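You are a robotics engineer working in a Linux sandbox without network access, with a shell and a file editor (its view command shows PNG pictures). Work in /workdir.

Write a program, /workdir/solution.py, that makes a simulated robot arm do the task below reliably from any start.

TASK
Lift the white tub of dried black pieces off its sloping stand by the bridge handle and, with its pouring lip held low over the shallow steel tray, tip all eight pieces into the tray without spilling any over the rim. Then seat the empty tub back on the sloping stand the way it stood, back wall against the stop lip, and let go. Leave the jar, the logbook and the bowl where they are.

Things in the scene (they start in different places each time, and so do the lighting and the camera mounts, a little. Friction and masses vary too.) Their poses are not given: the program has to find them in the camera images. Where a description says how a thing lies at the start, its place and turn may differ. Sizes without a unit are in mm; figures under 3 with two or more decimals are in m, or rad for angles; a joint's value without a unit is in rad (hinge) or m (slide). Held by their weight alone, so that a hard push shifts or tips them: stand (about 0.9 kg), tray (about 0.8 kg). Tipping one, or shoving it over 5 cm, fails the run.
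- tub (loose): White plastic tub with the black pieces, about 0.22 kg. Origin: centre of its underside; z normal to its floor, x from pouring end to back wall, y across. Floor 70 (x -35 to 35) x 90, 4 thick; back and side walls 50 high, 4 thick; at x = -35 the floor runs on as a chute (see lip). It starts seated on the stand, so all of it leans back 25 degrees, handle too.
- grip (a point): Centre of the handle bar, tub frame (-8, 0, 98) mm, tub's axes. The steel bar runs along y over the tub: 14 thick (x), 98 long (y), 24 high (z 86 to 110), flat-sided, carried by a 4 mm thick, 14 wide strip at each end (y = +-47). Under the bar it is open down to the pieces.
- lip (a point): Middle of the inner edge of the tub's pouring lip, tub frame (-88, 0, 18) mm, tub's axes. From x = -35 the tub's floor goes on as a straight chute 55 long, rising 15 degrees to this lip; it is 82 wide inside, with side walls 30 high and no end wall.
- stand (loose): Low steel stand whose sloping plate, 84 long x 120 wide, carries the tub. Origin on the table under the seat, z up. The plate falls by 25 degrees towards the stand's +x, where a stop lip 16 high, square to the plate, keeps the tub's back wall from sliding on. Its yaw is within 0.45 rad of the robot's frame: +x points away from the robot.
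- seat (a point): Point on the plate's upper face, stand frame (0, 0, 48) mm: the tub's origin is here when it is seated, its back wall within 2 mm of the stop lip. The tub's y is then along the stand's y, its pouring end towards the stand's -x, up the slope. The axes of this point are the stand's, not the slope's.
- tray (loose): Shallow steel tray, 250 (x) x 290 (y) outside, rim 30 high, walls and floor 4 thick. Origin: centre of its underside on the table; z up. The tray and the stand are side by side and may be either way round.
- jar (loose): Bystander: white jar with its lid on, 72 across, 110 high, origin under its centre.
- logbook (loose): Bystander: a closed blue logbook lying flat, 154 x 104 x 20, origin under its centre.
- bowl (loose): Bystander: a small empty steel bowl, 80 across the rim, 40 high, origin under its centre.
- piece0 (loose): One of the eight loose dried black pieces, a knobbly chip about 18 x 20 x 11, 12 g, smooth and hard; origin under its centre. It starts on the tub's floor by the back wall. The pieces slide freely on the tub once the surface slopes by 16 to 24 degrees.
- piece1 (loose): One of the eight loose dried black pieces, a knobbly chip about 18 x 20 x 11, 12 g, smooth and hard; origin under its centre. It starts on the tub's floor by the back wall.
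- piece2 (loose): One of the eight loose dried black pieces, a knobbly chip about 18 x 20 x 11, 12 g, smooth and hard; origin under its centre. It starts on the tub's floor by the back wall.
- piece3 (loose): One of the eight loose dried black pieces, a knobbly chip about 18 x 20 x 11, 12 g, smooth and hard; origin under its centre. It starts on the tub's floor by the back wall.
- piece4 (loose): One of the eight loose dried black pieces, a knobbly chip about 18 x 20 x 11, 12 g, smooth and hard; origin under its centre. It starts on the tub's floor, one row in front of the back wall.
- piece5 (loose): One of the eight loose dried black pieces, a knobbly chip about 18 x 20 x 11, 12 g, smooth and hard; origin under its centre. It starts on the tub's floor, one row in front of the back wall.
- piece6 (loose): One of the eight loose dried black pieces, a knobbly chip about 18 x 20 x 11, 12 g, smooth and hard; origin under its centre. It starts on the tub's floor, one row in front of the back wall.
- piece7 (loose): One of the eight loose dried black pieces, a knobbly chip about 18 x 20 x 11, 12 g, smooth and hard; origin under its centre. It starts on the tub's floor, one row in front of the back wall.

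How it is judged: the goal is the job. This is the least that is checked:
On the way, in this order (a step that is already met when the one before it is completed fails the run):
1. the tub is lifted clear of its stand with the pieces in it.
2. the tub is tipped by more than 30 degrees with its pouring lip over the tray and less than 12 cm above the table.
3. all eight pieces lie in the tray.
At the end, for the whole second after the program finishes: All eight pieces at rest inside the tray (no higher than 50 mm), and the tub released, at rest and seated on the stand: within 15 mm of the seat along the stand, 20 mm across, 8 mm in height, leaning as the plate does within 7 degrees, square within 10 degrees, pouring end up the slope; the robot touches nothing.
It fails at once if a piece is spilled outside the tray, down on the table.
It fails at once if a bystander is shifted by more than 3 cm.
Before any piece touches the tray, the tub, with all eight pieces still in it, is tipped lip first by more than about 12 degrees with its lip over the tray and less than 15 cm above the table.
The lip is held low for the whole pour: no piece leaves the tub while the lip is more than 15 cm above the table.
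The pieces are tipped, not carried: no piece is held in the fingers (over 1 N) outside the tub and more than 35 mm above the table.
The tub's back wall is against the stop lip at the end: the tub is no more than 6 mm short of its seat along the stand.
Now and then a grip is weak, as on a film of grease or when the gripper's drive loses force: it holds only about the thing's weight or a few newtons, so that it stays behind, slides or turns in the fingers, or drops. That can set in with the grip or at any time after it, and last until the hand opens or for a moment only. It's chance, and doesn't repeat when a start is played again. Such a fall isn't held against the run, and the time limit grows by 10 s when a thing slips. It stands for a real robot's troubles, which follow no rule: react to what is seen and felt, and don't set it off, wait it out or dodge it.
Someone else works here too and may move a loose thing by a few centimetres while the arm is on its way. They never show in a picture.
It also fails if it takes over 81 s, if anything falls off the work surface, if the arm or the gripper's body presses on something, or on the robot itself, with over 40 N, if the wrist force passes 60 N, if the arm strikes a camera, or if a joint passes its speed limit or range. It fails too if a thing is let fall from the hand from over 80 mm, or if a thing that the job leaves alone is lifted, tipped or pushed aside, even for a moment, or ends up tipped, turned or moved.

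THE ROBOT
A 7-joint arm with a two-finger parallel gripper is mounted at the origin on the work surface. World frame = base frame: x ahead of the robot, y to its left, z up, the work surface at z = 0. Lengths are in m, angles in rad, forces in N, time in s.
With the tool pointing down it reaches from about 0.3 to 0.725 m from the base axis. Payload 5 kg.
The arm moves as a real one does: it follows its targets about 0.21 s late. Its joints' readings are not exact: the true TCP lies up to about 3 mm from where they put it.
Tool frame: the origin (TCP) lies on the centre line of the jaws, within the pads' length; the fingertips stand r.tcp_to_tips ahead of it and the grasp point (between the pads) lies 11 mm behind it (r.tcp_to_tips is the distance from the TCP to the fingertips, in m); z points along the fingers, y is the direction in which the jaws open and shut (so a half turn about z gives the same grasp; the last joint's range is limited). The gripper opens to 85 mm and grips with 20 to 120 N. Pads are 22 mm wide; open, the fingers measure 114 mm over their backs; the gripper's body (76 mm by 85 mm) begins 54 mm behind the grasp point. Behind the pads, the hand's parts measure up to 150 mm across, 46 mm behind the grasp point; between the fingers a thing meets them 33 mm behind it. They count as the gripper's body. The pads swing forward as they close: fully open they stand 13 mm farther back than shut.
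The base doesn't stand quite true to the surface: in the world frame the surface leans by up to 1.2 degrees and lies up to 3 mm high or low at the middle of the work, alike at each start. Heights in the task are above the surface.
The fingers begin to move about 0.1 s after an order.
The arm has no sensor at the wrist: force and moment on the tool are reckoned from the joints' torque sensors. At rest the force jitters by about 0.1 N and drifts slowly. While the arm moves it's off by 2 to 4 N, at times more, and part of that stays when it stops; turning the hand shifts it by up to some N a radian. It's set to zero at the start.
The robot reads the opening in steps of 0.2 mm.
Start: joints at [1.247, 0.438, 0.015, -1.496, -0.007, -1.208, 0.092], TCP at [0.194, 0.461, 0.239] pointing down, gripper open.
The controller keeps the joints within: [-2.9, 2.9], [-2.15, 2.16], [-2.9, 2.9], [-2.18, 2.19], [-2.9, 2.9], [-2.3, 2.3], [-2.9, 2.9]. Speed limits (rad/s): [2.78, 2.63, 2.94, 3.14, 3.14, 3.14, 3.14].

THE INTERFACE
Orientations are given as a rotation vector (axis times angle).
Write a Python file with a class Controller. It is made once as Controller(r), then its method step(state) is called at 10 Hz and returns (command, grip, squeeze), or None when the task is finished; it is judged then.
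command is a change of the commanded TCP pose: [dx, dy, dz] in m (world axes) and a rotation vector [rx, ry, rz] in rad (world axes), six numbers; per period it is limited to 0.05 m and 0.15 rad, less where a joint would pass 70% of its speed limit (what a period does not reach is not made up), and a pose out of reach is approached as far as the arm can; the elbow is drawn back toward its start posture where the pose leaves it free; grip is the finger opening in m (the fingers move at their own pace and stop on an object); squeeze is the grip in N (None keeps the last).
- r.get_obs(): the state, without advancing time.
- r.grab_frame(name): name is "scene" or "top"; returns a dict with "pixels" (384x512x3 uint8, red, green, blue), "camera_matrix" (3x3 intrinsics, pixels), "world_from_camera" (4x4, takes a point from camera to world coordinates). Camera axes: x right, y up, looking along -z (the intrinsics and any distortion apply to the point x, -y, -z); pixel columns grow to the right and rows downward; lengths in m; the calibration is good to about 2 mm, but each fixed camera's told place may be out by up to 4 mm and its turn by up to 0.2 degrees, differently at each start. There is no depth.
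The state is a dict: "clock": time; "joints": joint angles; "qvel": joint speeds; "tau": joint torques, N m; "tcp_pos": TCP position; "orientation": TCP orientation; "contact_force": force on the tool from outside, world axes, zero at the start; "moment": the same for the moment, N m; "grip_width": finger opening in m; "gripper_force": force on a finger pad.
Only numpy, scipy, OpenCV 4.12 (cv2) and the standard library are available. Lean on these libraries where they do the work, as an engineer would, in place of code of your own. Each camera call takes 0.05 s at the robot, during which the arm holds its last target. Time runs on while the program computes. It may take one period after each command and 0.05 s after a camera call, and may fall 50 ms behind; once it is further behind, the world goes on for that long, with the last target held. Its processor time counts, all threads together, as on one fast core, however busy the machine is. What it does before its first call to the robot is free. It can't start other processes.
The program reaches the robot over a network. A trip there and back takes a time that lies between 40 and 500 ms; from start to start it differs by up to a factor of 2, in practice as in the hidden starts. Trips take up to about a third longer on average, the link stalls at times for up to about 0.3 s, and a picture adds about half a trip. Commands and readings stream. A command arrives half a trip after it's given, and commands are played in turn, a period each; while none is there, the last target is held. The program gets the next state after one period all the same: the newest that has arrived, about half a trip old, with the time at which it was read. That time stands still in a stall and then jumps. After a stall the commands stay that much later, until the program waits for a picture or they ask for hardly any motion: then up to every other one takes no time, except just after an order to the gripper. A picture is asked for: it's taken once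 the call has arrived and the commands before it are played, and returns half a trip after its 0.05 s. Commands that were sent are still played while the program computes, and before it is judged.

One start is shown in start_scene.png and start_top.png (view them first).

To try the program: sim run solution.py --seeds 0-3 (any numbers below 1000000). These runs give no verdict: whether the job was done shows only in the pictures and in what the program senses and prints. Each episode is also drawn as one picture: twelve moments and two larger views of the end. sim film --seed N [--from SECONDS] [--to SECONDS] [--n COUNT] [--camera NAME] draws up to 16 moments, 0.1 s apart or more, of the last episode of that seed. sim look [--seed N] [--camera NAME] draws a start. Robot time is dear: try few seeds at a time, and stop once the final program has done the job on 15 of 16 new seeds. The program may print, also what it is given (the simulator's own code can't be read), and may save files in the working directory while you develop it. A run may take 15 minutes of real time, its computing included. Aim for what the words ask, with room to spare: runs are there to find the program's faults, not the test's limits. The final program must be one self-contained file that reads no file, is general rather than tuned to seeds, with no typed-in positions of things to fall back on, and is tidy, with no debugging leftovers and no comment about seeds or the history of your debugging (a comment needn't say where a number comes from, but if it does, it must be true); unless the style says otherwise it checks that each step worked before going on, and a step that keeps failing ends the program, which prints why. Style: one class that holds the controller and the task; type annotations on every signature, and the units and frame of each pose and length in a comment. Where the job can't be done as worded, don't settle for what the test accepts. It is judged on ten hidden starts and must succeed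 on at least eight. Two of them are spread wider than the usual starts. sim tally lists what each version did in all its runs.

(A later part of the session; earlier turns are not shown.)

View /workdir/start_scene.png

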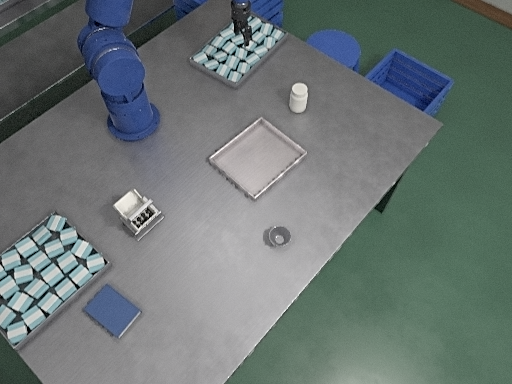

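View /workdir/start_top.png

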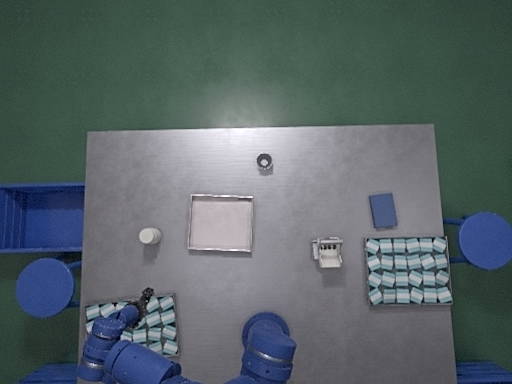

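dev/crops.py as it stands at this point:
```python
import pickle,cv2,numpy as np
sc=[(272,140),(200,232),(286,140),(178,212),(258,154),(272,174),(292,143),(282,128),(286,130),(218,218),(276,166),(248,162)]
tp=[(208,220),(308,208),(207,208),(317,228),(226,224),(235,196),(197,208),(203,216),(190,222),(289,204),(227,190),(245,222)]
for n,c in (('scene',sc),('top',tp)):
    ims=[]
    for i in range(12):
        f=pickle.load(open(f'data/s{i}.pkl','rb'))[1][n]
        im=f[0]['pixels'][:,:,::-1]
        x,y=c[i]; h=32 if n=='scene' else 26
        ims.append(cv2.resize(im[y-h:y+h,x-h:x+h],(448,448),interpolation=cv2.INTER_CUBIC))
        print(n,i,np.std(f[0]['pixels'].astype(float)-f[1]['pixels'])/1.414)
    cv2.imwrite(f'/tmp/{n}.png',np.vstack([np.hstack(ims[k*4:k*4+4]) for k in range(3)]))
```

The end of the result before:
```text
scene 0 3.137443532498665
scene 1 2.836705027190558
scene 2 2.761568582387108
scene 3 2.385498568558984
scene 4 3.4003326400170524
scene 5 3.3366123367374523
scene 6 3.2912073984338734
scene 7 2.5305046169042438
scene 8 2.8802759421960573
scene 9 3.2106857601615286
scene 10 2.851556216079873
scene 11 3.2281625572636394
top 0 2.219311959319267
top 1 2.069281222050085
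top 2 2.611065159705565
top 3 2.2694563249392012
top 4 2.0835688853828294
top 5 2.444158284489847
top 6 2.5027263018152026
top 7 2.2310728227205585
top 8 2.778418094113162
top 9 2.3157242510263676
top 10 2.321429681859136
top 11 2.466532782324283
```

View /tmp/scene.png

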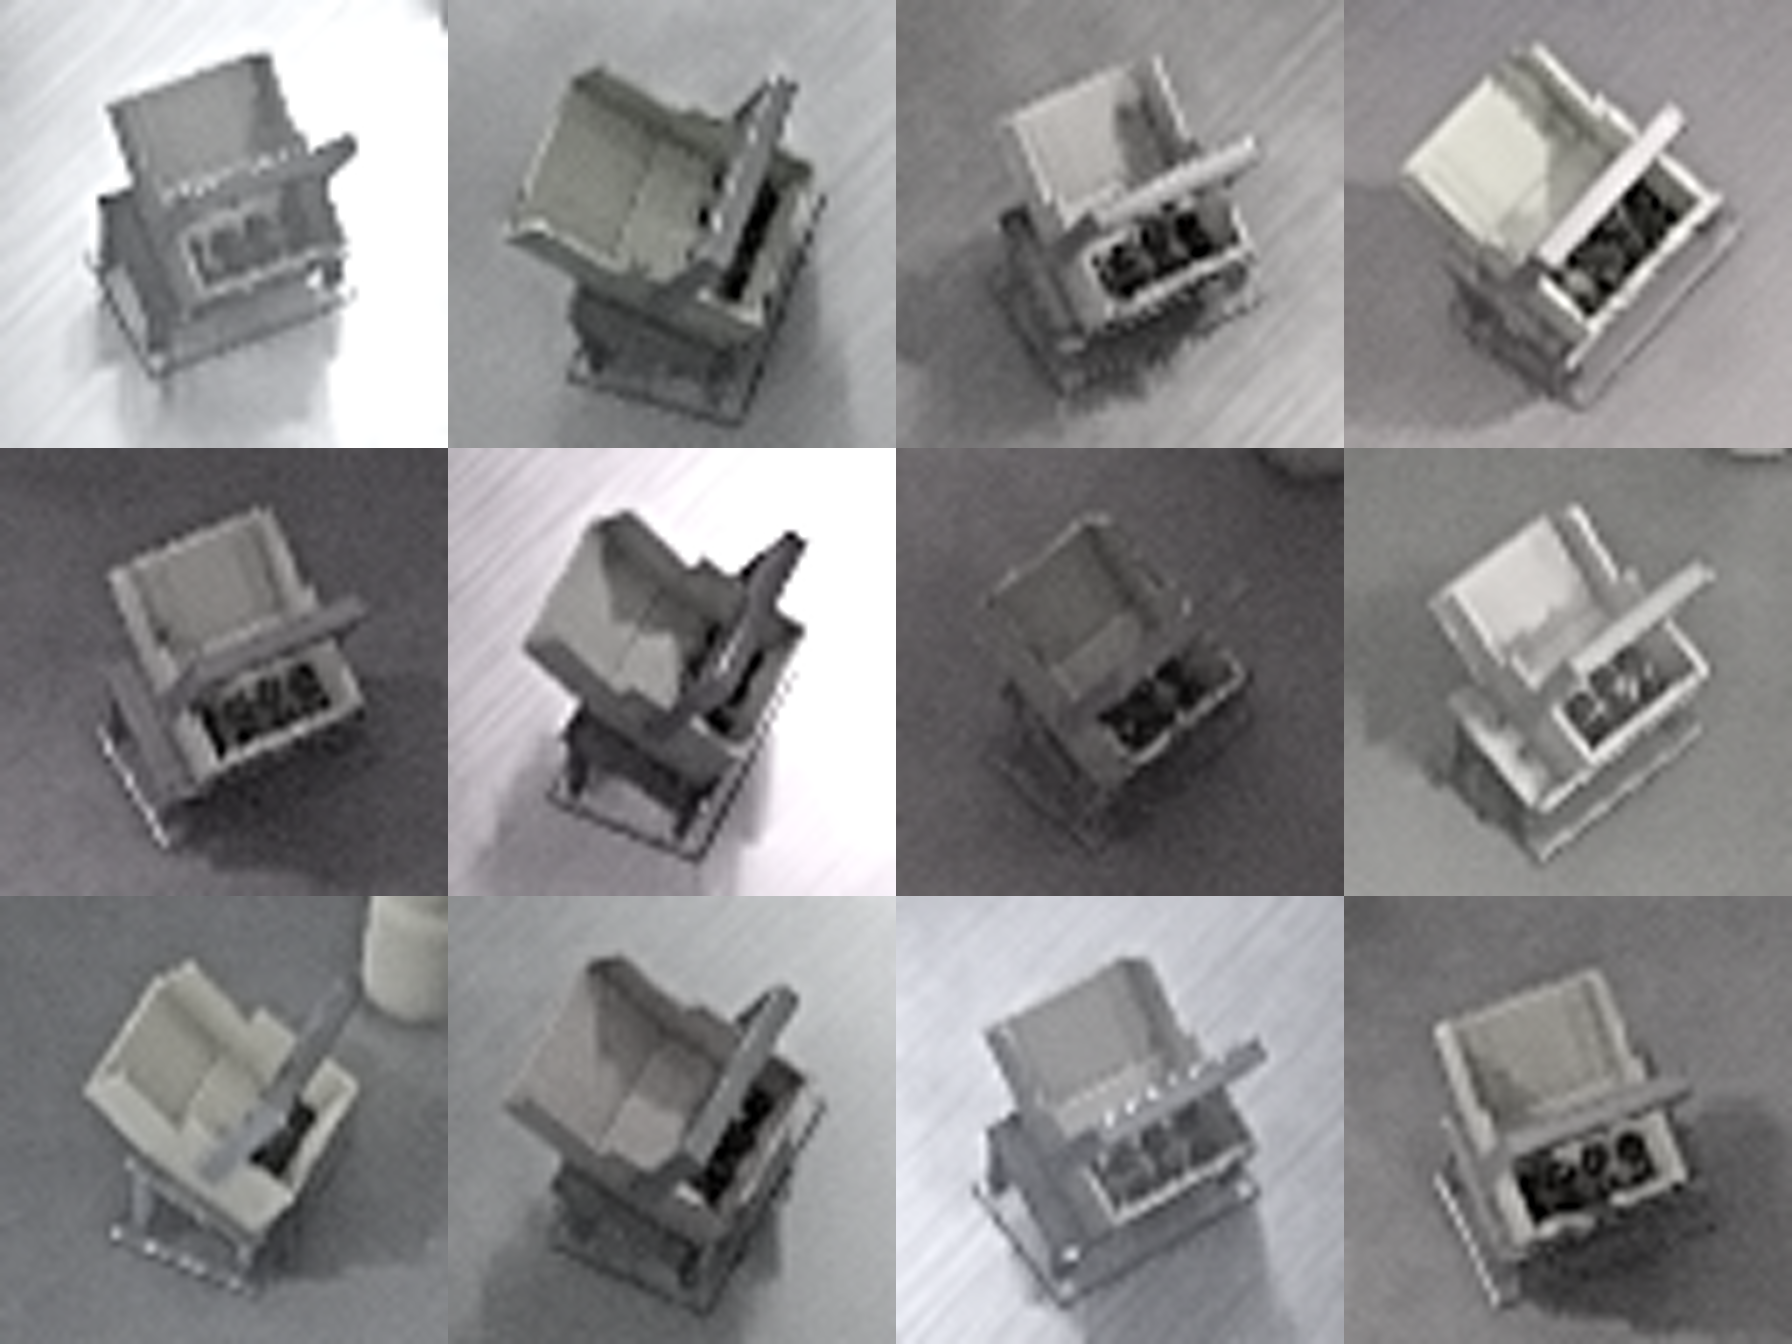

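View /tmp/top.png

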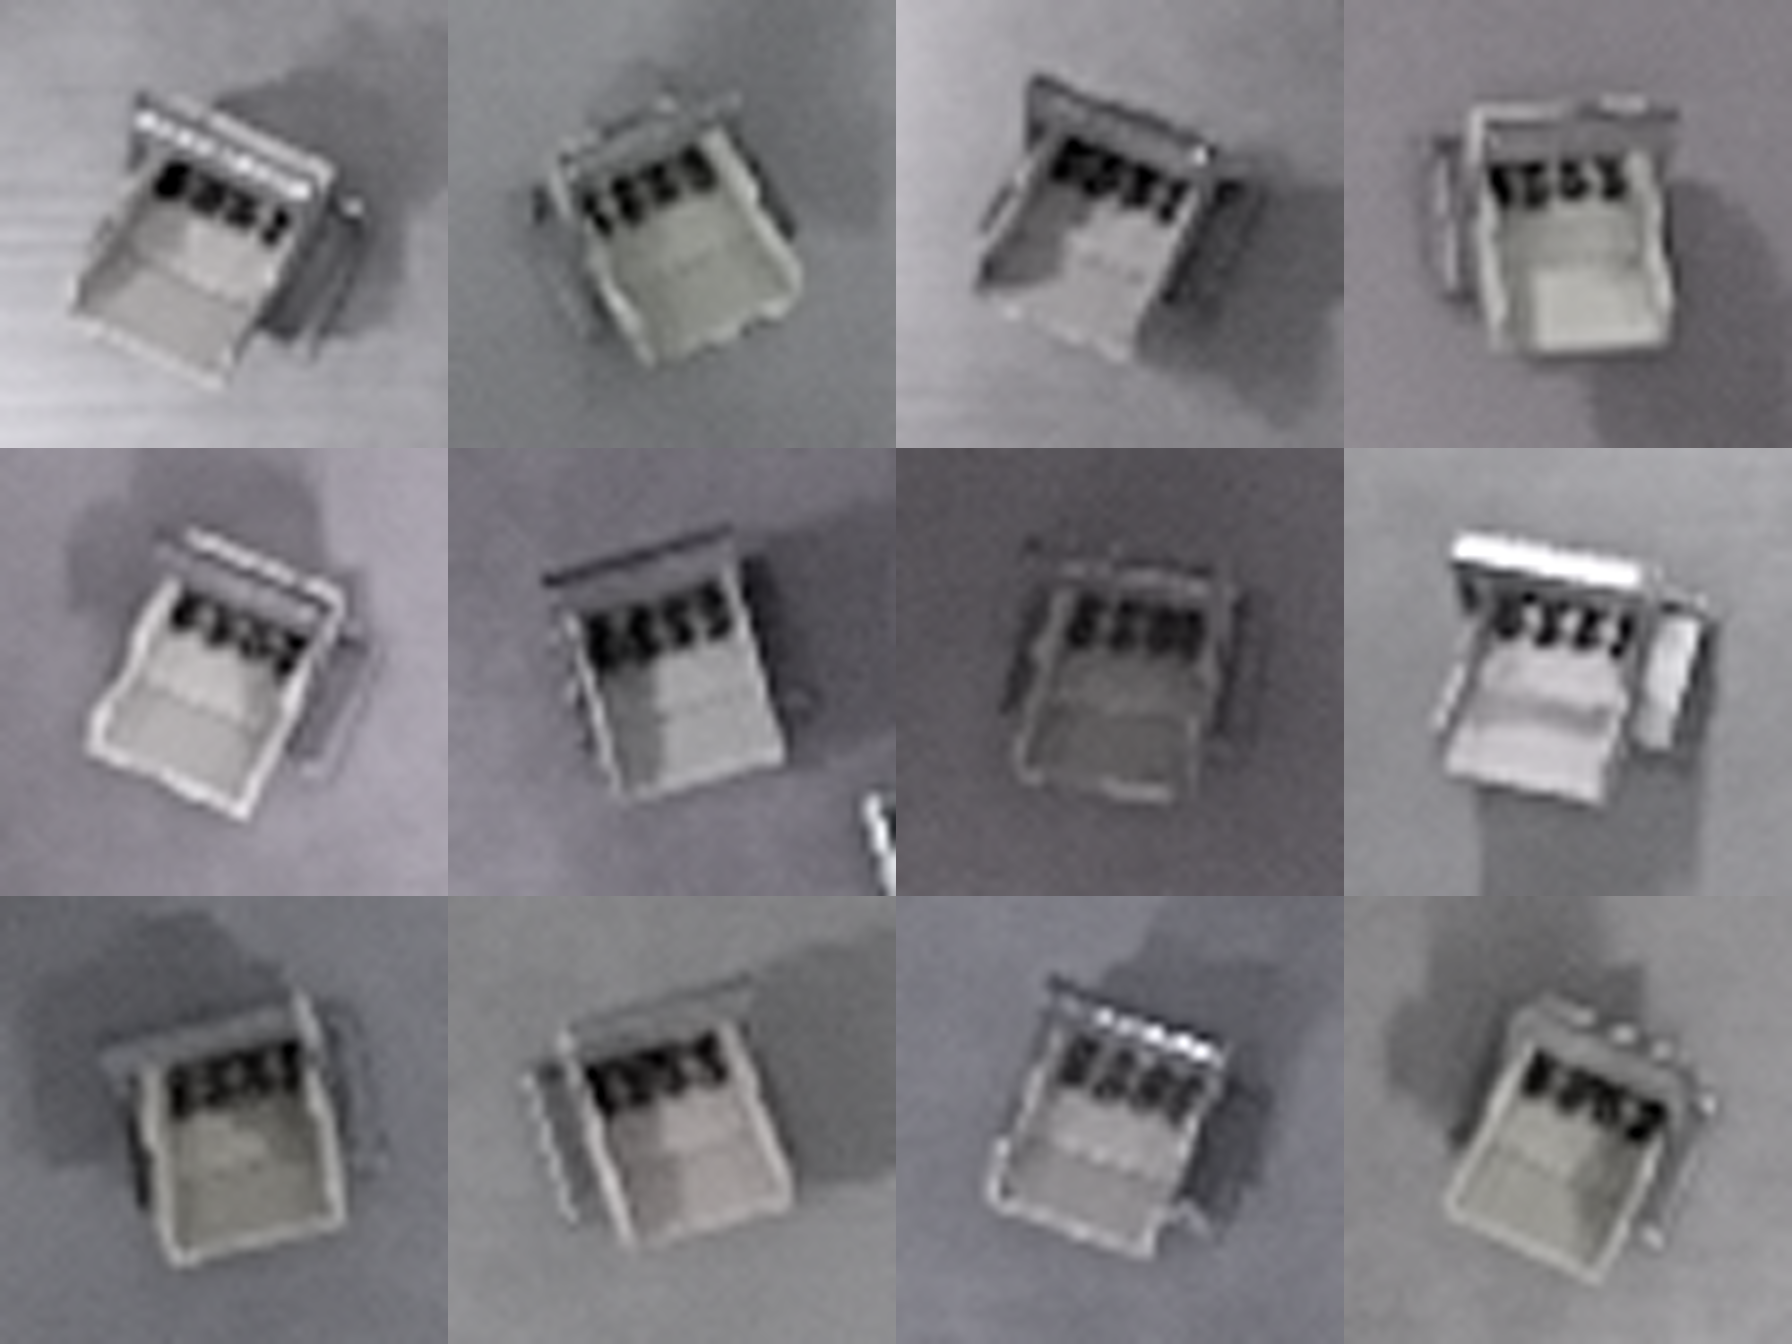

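```bash
cd /workdir; cat > dev/vis0.py <<'E'
import numpy as np, cv2, pickle, time
from scipy.spatial.transform import Rotation as Rot
cv2.setNumThreads(1)
def pose(p=(0,0,0), r=(0,0,0)):
    T=np.eye(4); T[:3,:3]=Rot.from_rotvec(r).as_matrix(); T[:3,3]=p; return T
def box(x,y,z,T=np.eye(4)):
    b=np.array([x,y,z],float)/1000
    return (T@pose(b.mean(1)), (b[:,1]-b[:,0])/2)
CH=pose((-.035,0,.004),(0,np.radians(15),0))
SEAT=pose((0,0,.048),(0,np.radians(25),0))
def tub(cw=26,sz=30,bw=31):
    B=[box((-35,35),(-45,45),(0,4)),box((bw,bw+4),(-45,45),(0,50)),box((-55,0),(-45,45),(-4,0),CH),box((-15,-1),(-49,49),(86,110))]
    for s in (-1,1):
        B+=[box((-35,35),sorted((41*s,45*s)),(0,50)),box((-55,0),sorted((41*s,45*s)),(-4,cw),CH),box((-15,-1),sorted((45*s,49*s)),(sz,86))]
    return B
def pieces(px=-7):
    return [box((px,31),(-41,41),(4,12))]
def stand(bx0=-50,bx1=50,by=60,px0=-42,px1=42,lx=36):
    B=[box((px0,px1),(-60,60),(-4,0),SEAT),box((lx,lx+4),(-60,60),(0,16),SEAT),box((bx0,bx1),(-by,by),(0,4))]
    return B
def mv(T,B): return [(T@t,h) for t,h in B]
def cam(f):
    K=np.asarray(f['camera_matrix']); W=np.asarray(f['world_from_camera'])@np.diag([1,-1,-1,1.])
    return K@np.linalg.inv(W)[:3], W[:3,3]
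SG=np.array([[i,j,k] for i in(-1,1) for j in(-1,1) for k in(-1,1)],float)
def proj(P,X):
    u=X@P[:,:3].T+P[:,3]; return u[...,:2]/u[...,2:]
def corners(B): return np.array([(SG*h)@t[:3,:3].T+t[:3,3] for t,h in B])
def render(P,C,B,roi,ss=3):
    x0,y0,x1,y1=roi; W=(x1-x0)*ss; H=(y1-y0)*ss
    us=(x0+(np.arange(W)+.5)/ss-.5).astype(np.float32); vs=(y0+(np.arange(H)+.5)/ss-.5).astype(np.float32)
    lab=np.zeros((H,W),np.int32); dep=np.full((H,W),9,np.float32)
    Mi=np.linalg.inv(P[:,:3]); uv=(proj(P,corners(B))-[x0-.5,y0-.5])*ss
    lo=np.clip(np.floor(uv.min(1)),0,[W,H]).astype(int); hi=np.clip(np.ceil(uv.max(1)),0,[W,H]).astype(int)
    for i,(t,h) in enumerate(B):
        (a,b),(c,d)=lo[i],hi[i]
        if a>=c or b>=d: continue
        A=(t[:3,:3].T@Mi).astype(np.float32); o=(t[:3,:3].T@(C-t[:3,3]))
        inv=1/(A[:,0,None,None]*us[a:c]+(A[:,1,None,None]*vs[b:d,None]+A[:,2,None,None]))
        t1=(-h-o).astype(np.float32)[:,None,None]*inv; t2=(h-o).astype(np.float32)[:,None,None]*inv
        n=np.minimum(t1,t2); tn=n.max(0); tf=np.maximum(t1,t2).min(0)
        hit=(tn<tf)&(tn<dep[b:d,a:c])
        dep[b:d,a:c][hit]=tn[hit]
        lab[b:d,a:c][hit]=(1+3*i+(n[1]==tn)+2*((n[2]==tn)&(n[1]!=tn)))[hit]
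    return lab,dep
def hp(a):
    return cv2.GaussianBlur(a,(0,0),0.6)-cv2.GaussianBlur(a,(0,0),2.0)
def compare(img,P,C,B,roi,ss=3):
    x0,y0,x1,y1=roi; h,w=y1-y0,x1-x0
    lab,dep=render(P,C,B,roi,ss)
    n=3*len(B)+1
    pix=(np.arange(h*ss)//ss)[:,None]*w+np.arange(w*ss)//ss
    cov=np.bincount((pix*n+lab).ravel(),minlength=h*w*n).reshape(h,w,n).astype(np.float32)/ss**2
    keep=cov.sum((0,1))>.5; keep[0]=False
    cov=np.ascontiguousarray(cov[:,:,keep])
    A=hp(cov).reshape(h*w,-1); y=img[y0:y1,x0:x1].reshape(h*w,-1)
    wt=np.ones(h*w,np.float32); s=max(0.02,np.sqrt((y**2).mean())*0.5)
    for _ in range(2):
        Aw=A*wt[:,None]
        c=np.linalg.solve(Aw.T@A+0.02*np.eye(A.shape[1]),Aw.T@y).astype(np.float32)
        r=y-A@c; e=(r**2).mean(1); wt=1/(1+e/s**2)
    cost=np.log1p(e/s**2).sum(); cost0=np.log1p((y**2).mean(1)/s**2).sum()
    syn=(cov.reshape(h*w,-1)@c).reshape(h,w,-1)
    d=cv2.erode(dep,np.ones((9,9)))[ss//2::ss,ss//2::ss]
    return cost,cost0,r,wt,syn,d,A,s
def prep(f):
    a=np.log(f['pixels'].astype(np.float32)+20)
    return hp(a)
def roi_of(P,B,m=6):
    uv=proj(P,corners(B)).reshape(-1,2)
    lo=np.floor(uv.min(0)-m).astype(int); hi=np.ceil(uv.max(0)+m).astype(int)
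    return (max(lo[0],0),max(lo[1],0),min(hi[0],512),min(hi[1],384))
def fit(fr,model,T,dofs=(0,1,2,5),it=10):
    views=[(prep(f),*cam(f)) for f in fr]
    rois=[roi_of(P,mv(T,model)) for _,P,_ in views]
    for k in range(it):
        H=np.zeros((6,6)); g=np.zeros(6); cs=[]
        for (img,P,C),roi in zip(views,rois):
            cost,cost0,r,wt,syn,d,A,s=compare(img,P,C,mv(T,model),roi)
            cs.append((cost,cost0))
            x0,y0,x1,y1=roi; u,v=np.meshgrid(np.arange(x0,x1),np.arange(y0,y1))
            X=C+(np.stack([u,v,np.ones_like(u)],-1)@np.linalg.inv(P[:,:3]).T)*d[...,None]
            sh=hp(syn).reshape(syn.shape); gy,gx=np.gradient(sh,axis=(0,1))
            du=(P[0,:3]-u[...,None]*P[2,:3])/d[...,None]; dv=(P[1,:3]-v[...,None]*P[2,:3])/d[...,None]
            arm=np.where(d[...,None]<8,X-T[:3,3],0)
            Ju=np.concatenate([du,np.cross(arm,du)],-1); Jv=np.concatenate([dv,np.cross(arm,dv)],-1)
            J=-(gx[...,None]*Ju[:,:,None]+gy[...,None]*Jv[:,:,None]).reshape(-1,6)
            Jw=J*np.repeat(wt,r.shape[1])[:,None]/s**2
            H+=Jw.T@J; g+=Jw.T@r.ravel()
        D=list(dofs); dx=np.zeros(6); dx[D]=np.linalg.solve(H[np.ix_(D,D)],g[D])
        T=T.copy(); T[:3,3]+=dx[:3]; T[:3,:3]=Rot.from_rotvec(dx[3:]).as_matrix()@T[:3,:3]
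    return T,np.array(cs)
def load(i):
    fr=pickle.load(open(f'/workdir/data/s{i}.pkl','rb'))[1]
    return [fr['scene'][0],fr['top'][0]]
def overlay(f,B,roi,z=7):
    P,C=cam(f); x0,y0,x1,y1=roi
    im=cv2.resize(np.ascontiguousarray(f['pixels'][y0:y1,x0:x1,::-1]),None,fx=z,fy=z,interpolation=cv2.INTER_CUBIC)
    im=cv2.normalize(im,None,0,255,cv2.NORM_MINMAX)
    lab,_=render(P,C,B,roi,z)
    e=(lab!=np.roll(lab,1,0))|(lab!=np.roll(lab,1,1))
    im[e]=(0,0,255); return im
if __name__=='__main__':
    tp=[(208,220),(308,208),(207,208),(317,228),(226,224),(235,196),(197,208),(203,216),(190,222),(289,204),(227,190),(245,222)]
    yaws=[-.4,.4,-.4,0,-.35,.3,-.15,-.15,.15,.3,-.3,-.4]
    model=mv(SEAT,tub()+pieces())+stand()
    out=[[],[]]; res=[]
    for i in range(12):
        fr=load(i); P,C=cam(fr[1]); d=np.linalg.solve(P[:,:3],[*tp[i],1]); X=C+d*(0.07-C[2])/d[2]
        best=None
        for dx in (0,.008,.016):
          for dy in (-.008,0,.008):
            T,cs=fit(fr,model,pose((X[0]+dx,X[1]+dy,0),(0,0,yaws[i])),dofs=(0,1,5),it=8)
            sc=(cs[:,1]-cs[:,0]).sum()
            if best is None or sc>best[0]: best=(sc,T)
        t=time.time(); T,cs=fit(fr,model,best[1]); t=time.time()-t
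        res.append(T)
        yaw=lambda T:np.arctan2(T[1,0],T[0,0])
        T0=T.copy(); T0[2,3]=0
        one=[fit([f],model,T,dofs=(0,1,5))[0] for f in fr]
        print(i,(T[:3,3]*1000).round(1),round(yaw(T),3),(1-cs[:,0]/cs[:,1]).round(2),((one[0]-one[1])[:2,3]*1000).round(1),round(yaw(one[0])-yaw(one[1]),3),round(t,2))
        for k in (0,1):
            P,C=cam(fr[k]); u=proj(P,T[:3,3]+[-.01,0,.07]).astype(int); h=32 if k==0 else 26
            out[k].append(cv2.resize(overlay(fr[k],mv(one[k],model),(u[0]-h,u[1]-h,u[0]+h,u[1]+h)),(448,448)))
    pickle.dump(res,open('/workdir/data/fits0.pkl','wb'))
    for k,n in enumerate(('scene','top')): cv2.imwrite(f'/tmp/{n}.png',np.vstack([np.hstack(out[k][j*4:j*4+4]) for j in range(3)]))
E
OMP_NUM_THREADS=1 OPENBLAS_NUM_THREADS=1 python3 dev/vis0.py
```

View /tmp/scene.png

View /tmp/top.png

```text
0 [529.7 253.1   9.1] -0.444 [0.22 0.3 ] [-5.8  3.6] 0.009 0.08
1 [ 590.  -189.5    2.8] 0.408 [0.33 0.18] [-0.1  1.1] -0.035 0.09
2 [585.9 273.7   0.7] -0.333 [0.28 0.18] [ 1.  -2.7] 0.041 0.08
3 [ 4.891e+02 -2.134e+02 -4.000e-01] 0.082 [0.41 0.39] [0.4 0.5] -0.01 0.09
4 [519.6 188.7   9.1] -0.363 [0.39 0.47] [-0.3 -0. ] 0.017 0.08
5 [6.390e+02 1.389e+02 4.000e-01] 0.272 [0.38 0.31] [-2.4 -3.5] 0.01 0.08
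6 [596.9 299.3   2.2] -0.107 [0.28 0.35] [-0.8  0.5] 0.05 0.08
7 [547.5 306.    4.2] -0.149 [0.38 0.42] [1.  4.1] 0.013 0.08
8 [519.8 323.6  -7.3] 0.259 [0.46 0.46] [0.8 0.4] 0.007 0.08
9 [ 611.5 -105.3    2.3] 0.241 [0.33 0.38] [-4.7 -2. ] 0.002 0.09
10 [651.9 171.9   2.8] -0.321 [0.37 0.31] [0.6 1.4] -0.013 0.08
11 [5.158e+02 1.022e+02 5.000e-01] -0.417 [0.33 0.38] [-1.  -0.7] -0.011 0.08
/workdir/dev/vis0.py:39: RuntimeWarning: divide by zero encountered in divide
  inv=1/(A[:,0,None,None]*us[a:c]+(A[:,1,None,None]*vs[b:d,None]+A[:,2,None,None]))
```

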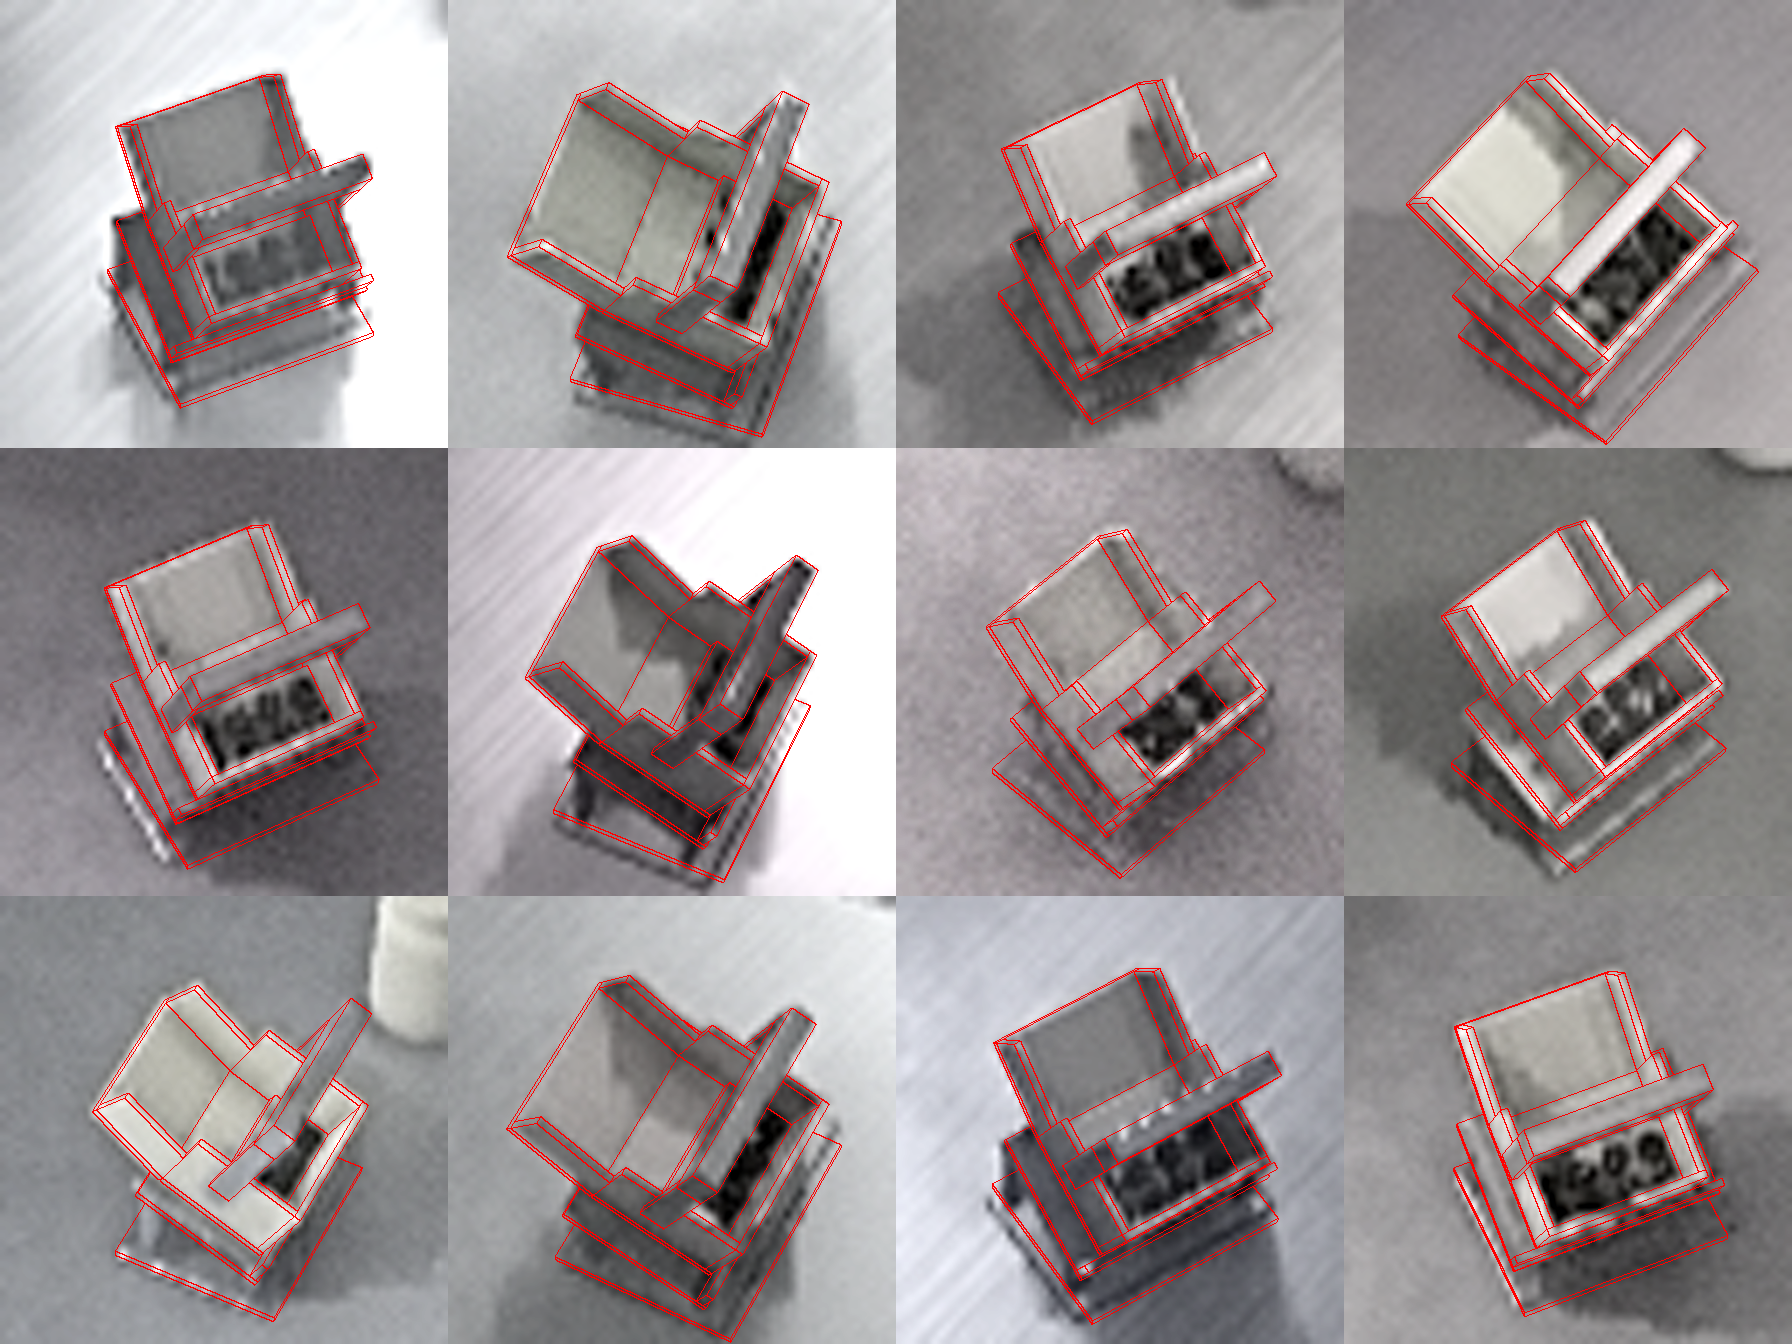

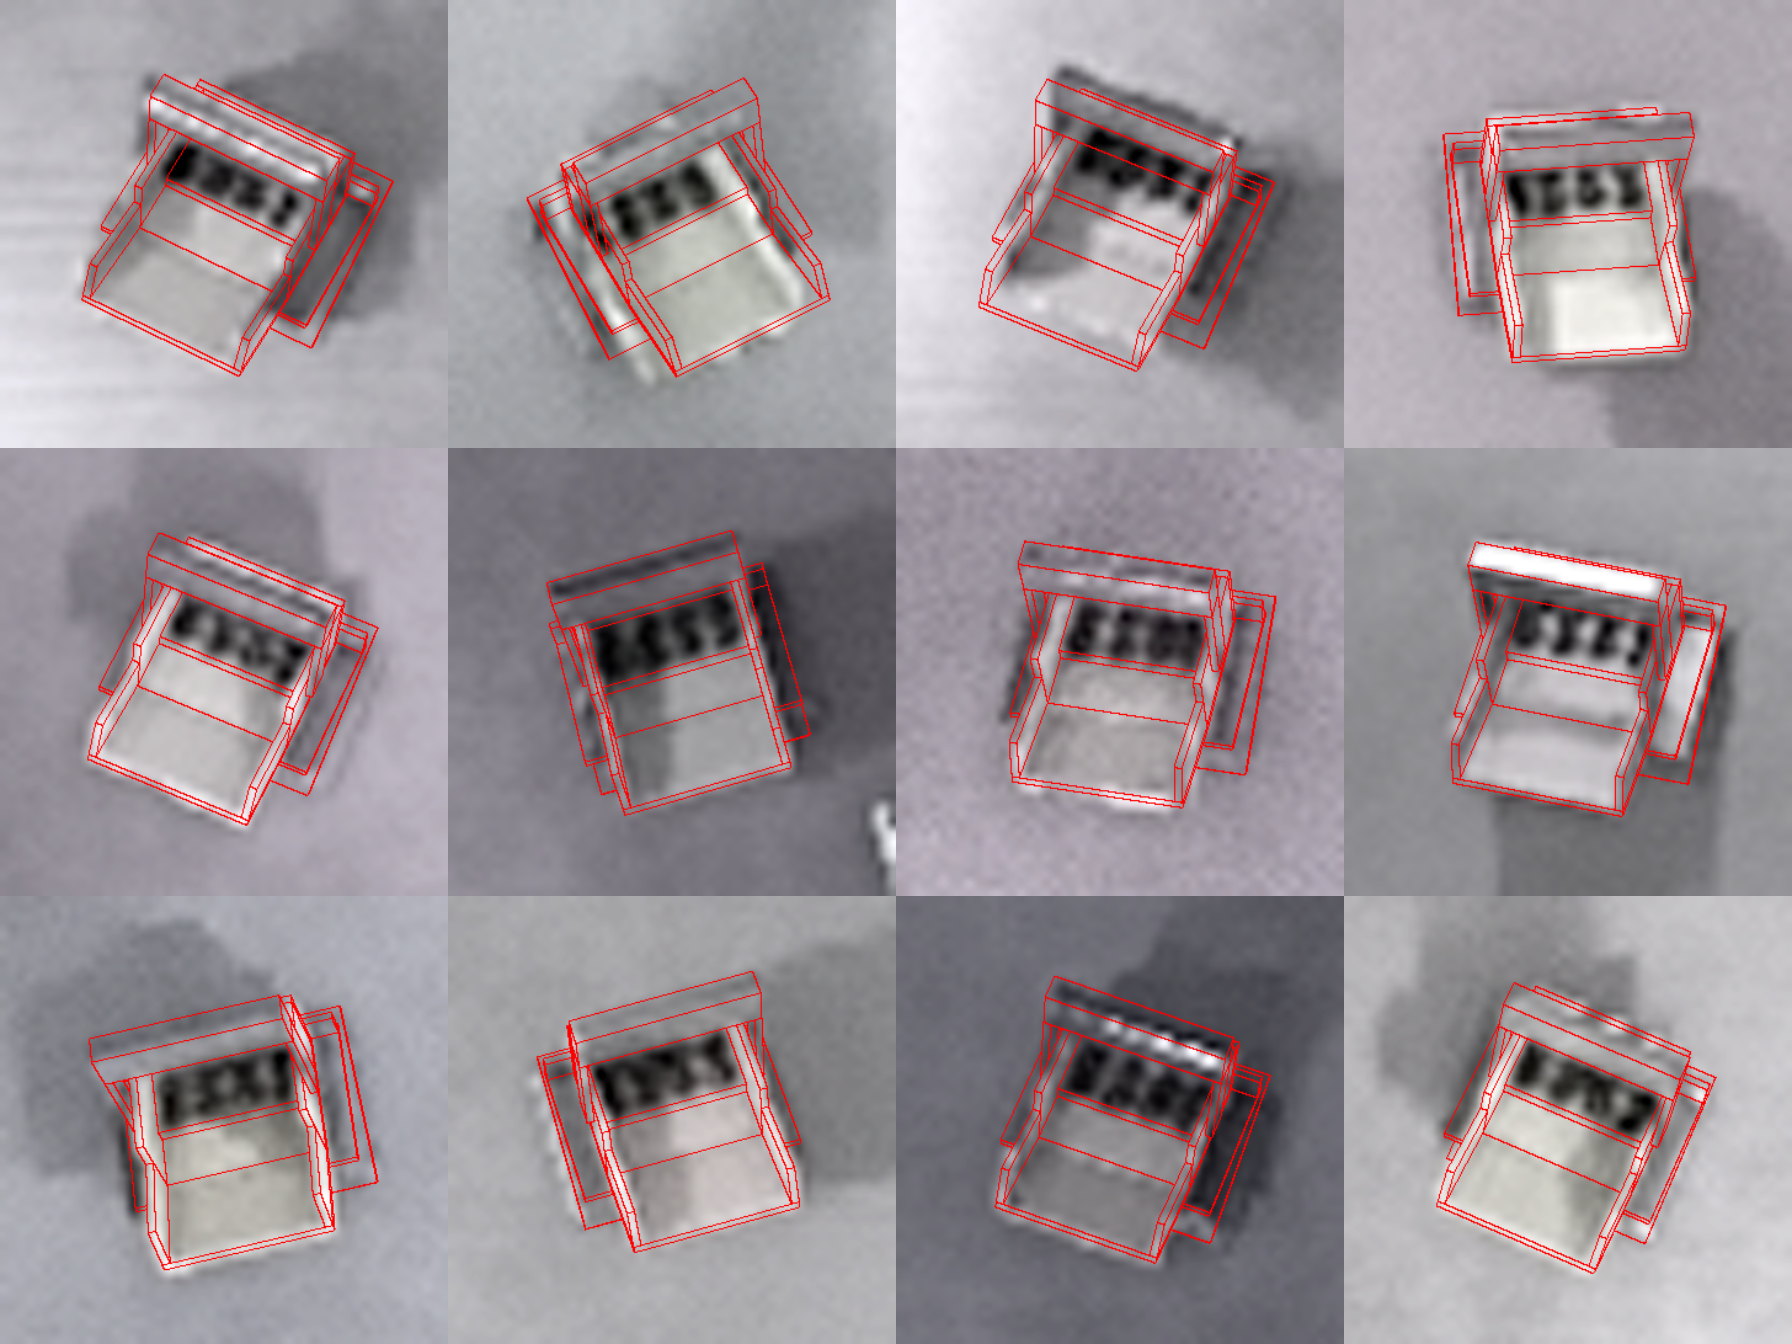

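```bash
cd /workdir; cat > dev/explore.py <<'E'
import numpy as np, pickle
from scipy.spatial.transform import Rotation as Rot
def pose(p=(0,0,0), r=(0,0,0)):
    T=np.eye(4); T[:3,:3]=Rot.from_rotvec(r).as_matrix(); T[:3,3]=p; return T
SEAT=pose((0,0,.048),(0,np.radians(25),0))
class Controller:
    def __init__(s, r):
        s.r=r; s.st=r.get_obs(); s.cmd=pose(s.st['tcp_pos'],s.st['orientation']); s.log=[]; s.pics=[]; s.g=.085; s.ph=''; s.gen=s.task()
    def step(s,st):
        s.st=st
        try: T=next(s.gen)
        except StopIteration:
            pickle.dump((s.log,s.pics),open('/workdir/data/explore.pkl','wb')); return None
        d=np.r_[T[:3,3]-s.cmd[:3,3],Rot.from_matrix(T[:3,:3]@s.cmd[:3,:3].T).as_rotvec()]
        s.cmd=T; s.log.append((dict(st),T,s.g,s.ph))
        return d,s.g,60
    def move(s,T,v=.25,w=.7):
        A=s.cmd.copy(); dp=T[:3,3]-A[:3,3]; dr=Rot.from_matrix(T[:3,:3]@A[:3,:3].T).as_rotvec()
        n=int(max(3,np.ceil(15.7*max(np.linalg.norm(dp)/v,np.linalg.norm(dr)/w))))
        for i in range(1,n+1):
            k=.5-.5*np.cos(np.pi*i/n); X=pose(A[:3,3]+k*dp,k*dr); X[:3,:3]=X[:3,:3]@A[:3,:3]; yield X
    def wait(s,n):
        for _ in range(n): yield s.cmd
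    def pic(s,name):
        s.pics.append((name,[s.r.grab_frame(n) for n in ('scene','top')],s.r.get_obs()))
    def task(s):
        s.pic('start')
        tub=pose((.489,-.2134,0),(0,0,.082))@SEAT
        G=pose((-.008,0,.098-.004)); G[:3,:3]=np.array([[0,1,0],[1,0,0],[0,0,-1]])
        g=tub@G
        s.ph='go'
        up=s.cmd.copy(); up[2,3]=.33
        yield from s.move(up)
        mid=pose((.45,.1,.33)); mid[:3,:3]=Rot.from_rotvec((.4,0,0)).as_matrix()@G[:3,:3]
        yield from s.move(mid)
        yield from s.move(g@pose((0,0,-.10))); yield from s.wait(6); s.pic('above')
        s.ph='down'
        yield from s.move(g,.08); yield from s.wait(6); s.pic('around')
        s.ph='w';s.g=.03; yield from s.wait(12)
        s.ph='close';s.g=0; yield from s.wait(15); s.pic('closed')
        s.ph='lift'
        L=pose((-.01,0,.07))@g
        yield from s.move(L,.08); yield from s.wait(10); s.pic('lifted')
        lip=pose((-.088,0,.018))
        def pour(t,z): return pose((.53,.17,z),(0,0,-.1))@pose(r=(0,-np.radians(t),0))@np.linalg.inv(lip)@G
        s.ph='carry'
        yield from s.move(pour(-15,.13)); yield from s.wait(8); s.pic('over')
        s.ph='tip'
        yield from s.move(pour(0,.07),.1,.4); yield from s.wait(5); s.pic('level')
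        for t in range(0,56,2): yield pour(t,.07-.03*min(t/20,1))
        yield from s.wait(12); s.pic('tipped')
        s.ph='untip'
        for t in range(54,-1,-3): yield pour(t,.04+.06*(54-t)/54)
        yield from s.move(pour(-15,.15),.1,.4); yield from s.wait(5); s.pic('untipped')
        s.ph='back'
        yield from s.move(L); yield from s.wait(8); s.pic('back')
        s.ph='hover'
        yield from s.move(tub@pose((-.008,0,.01))@G,.08); yield from s.wait(8)
        s.ph='seat'
        for z in np.arange(.01,-.0016,-.0005): yield tub@pose((-.008,0,z))@G
        yield from s.wait(8)
        s.ph='unload'
        yield tub@pose((-.008,0,0))@G
        yield from s.wait(8)
        s.ph='slide'
        for x in np.arange(-.008,.0031,.0005): yield tub@pose((x,0,0))@G
        yield from s.wait(8)
        s.ph='open'; s.g=.085; yield from s.wait(12)
        yield from s.move(g@pose((0,0,-.12)),.15); yield from s.wait(4); s.pic('end')
E
sim run dev/explore.py --seeds 3; ls pics
```

```text
seed 3: ran (47.57 s)
  peaks (forces smoothed over 0.04 s; joint_speed as a share of its limit): {'wrist_N': 44.04, 'joint_speed': 0.64}; upsets: ['tray was moved 25 mm at 17.5 s']
seed 3 drawn, picture: /workdir/pics/film_13_3.png
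1 run
film_13_3.png
look_1.png
```

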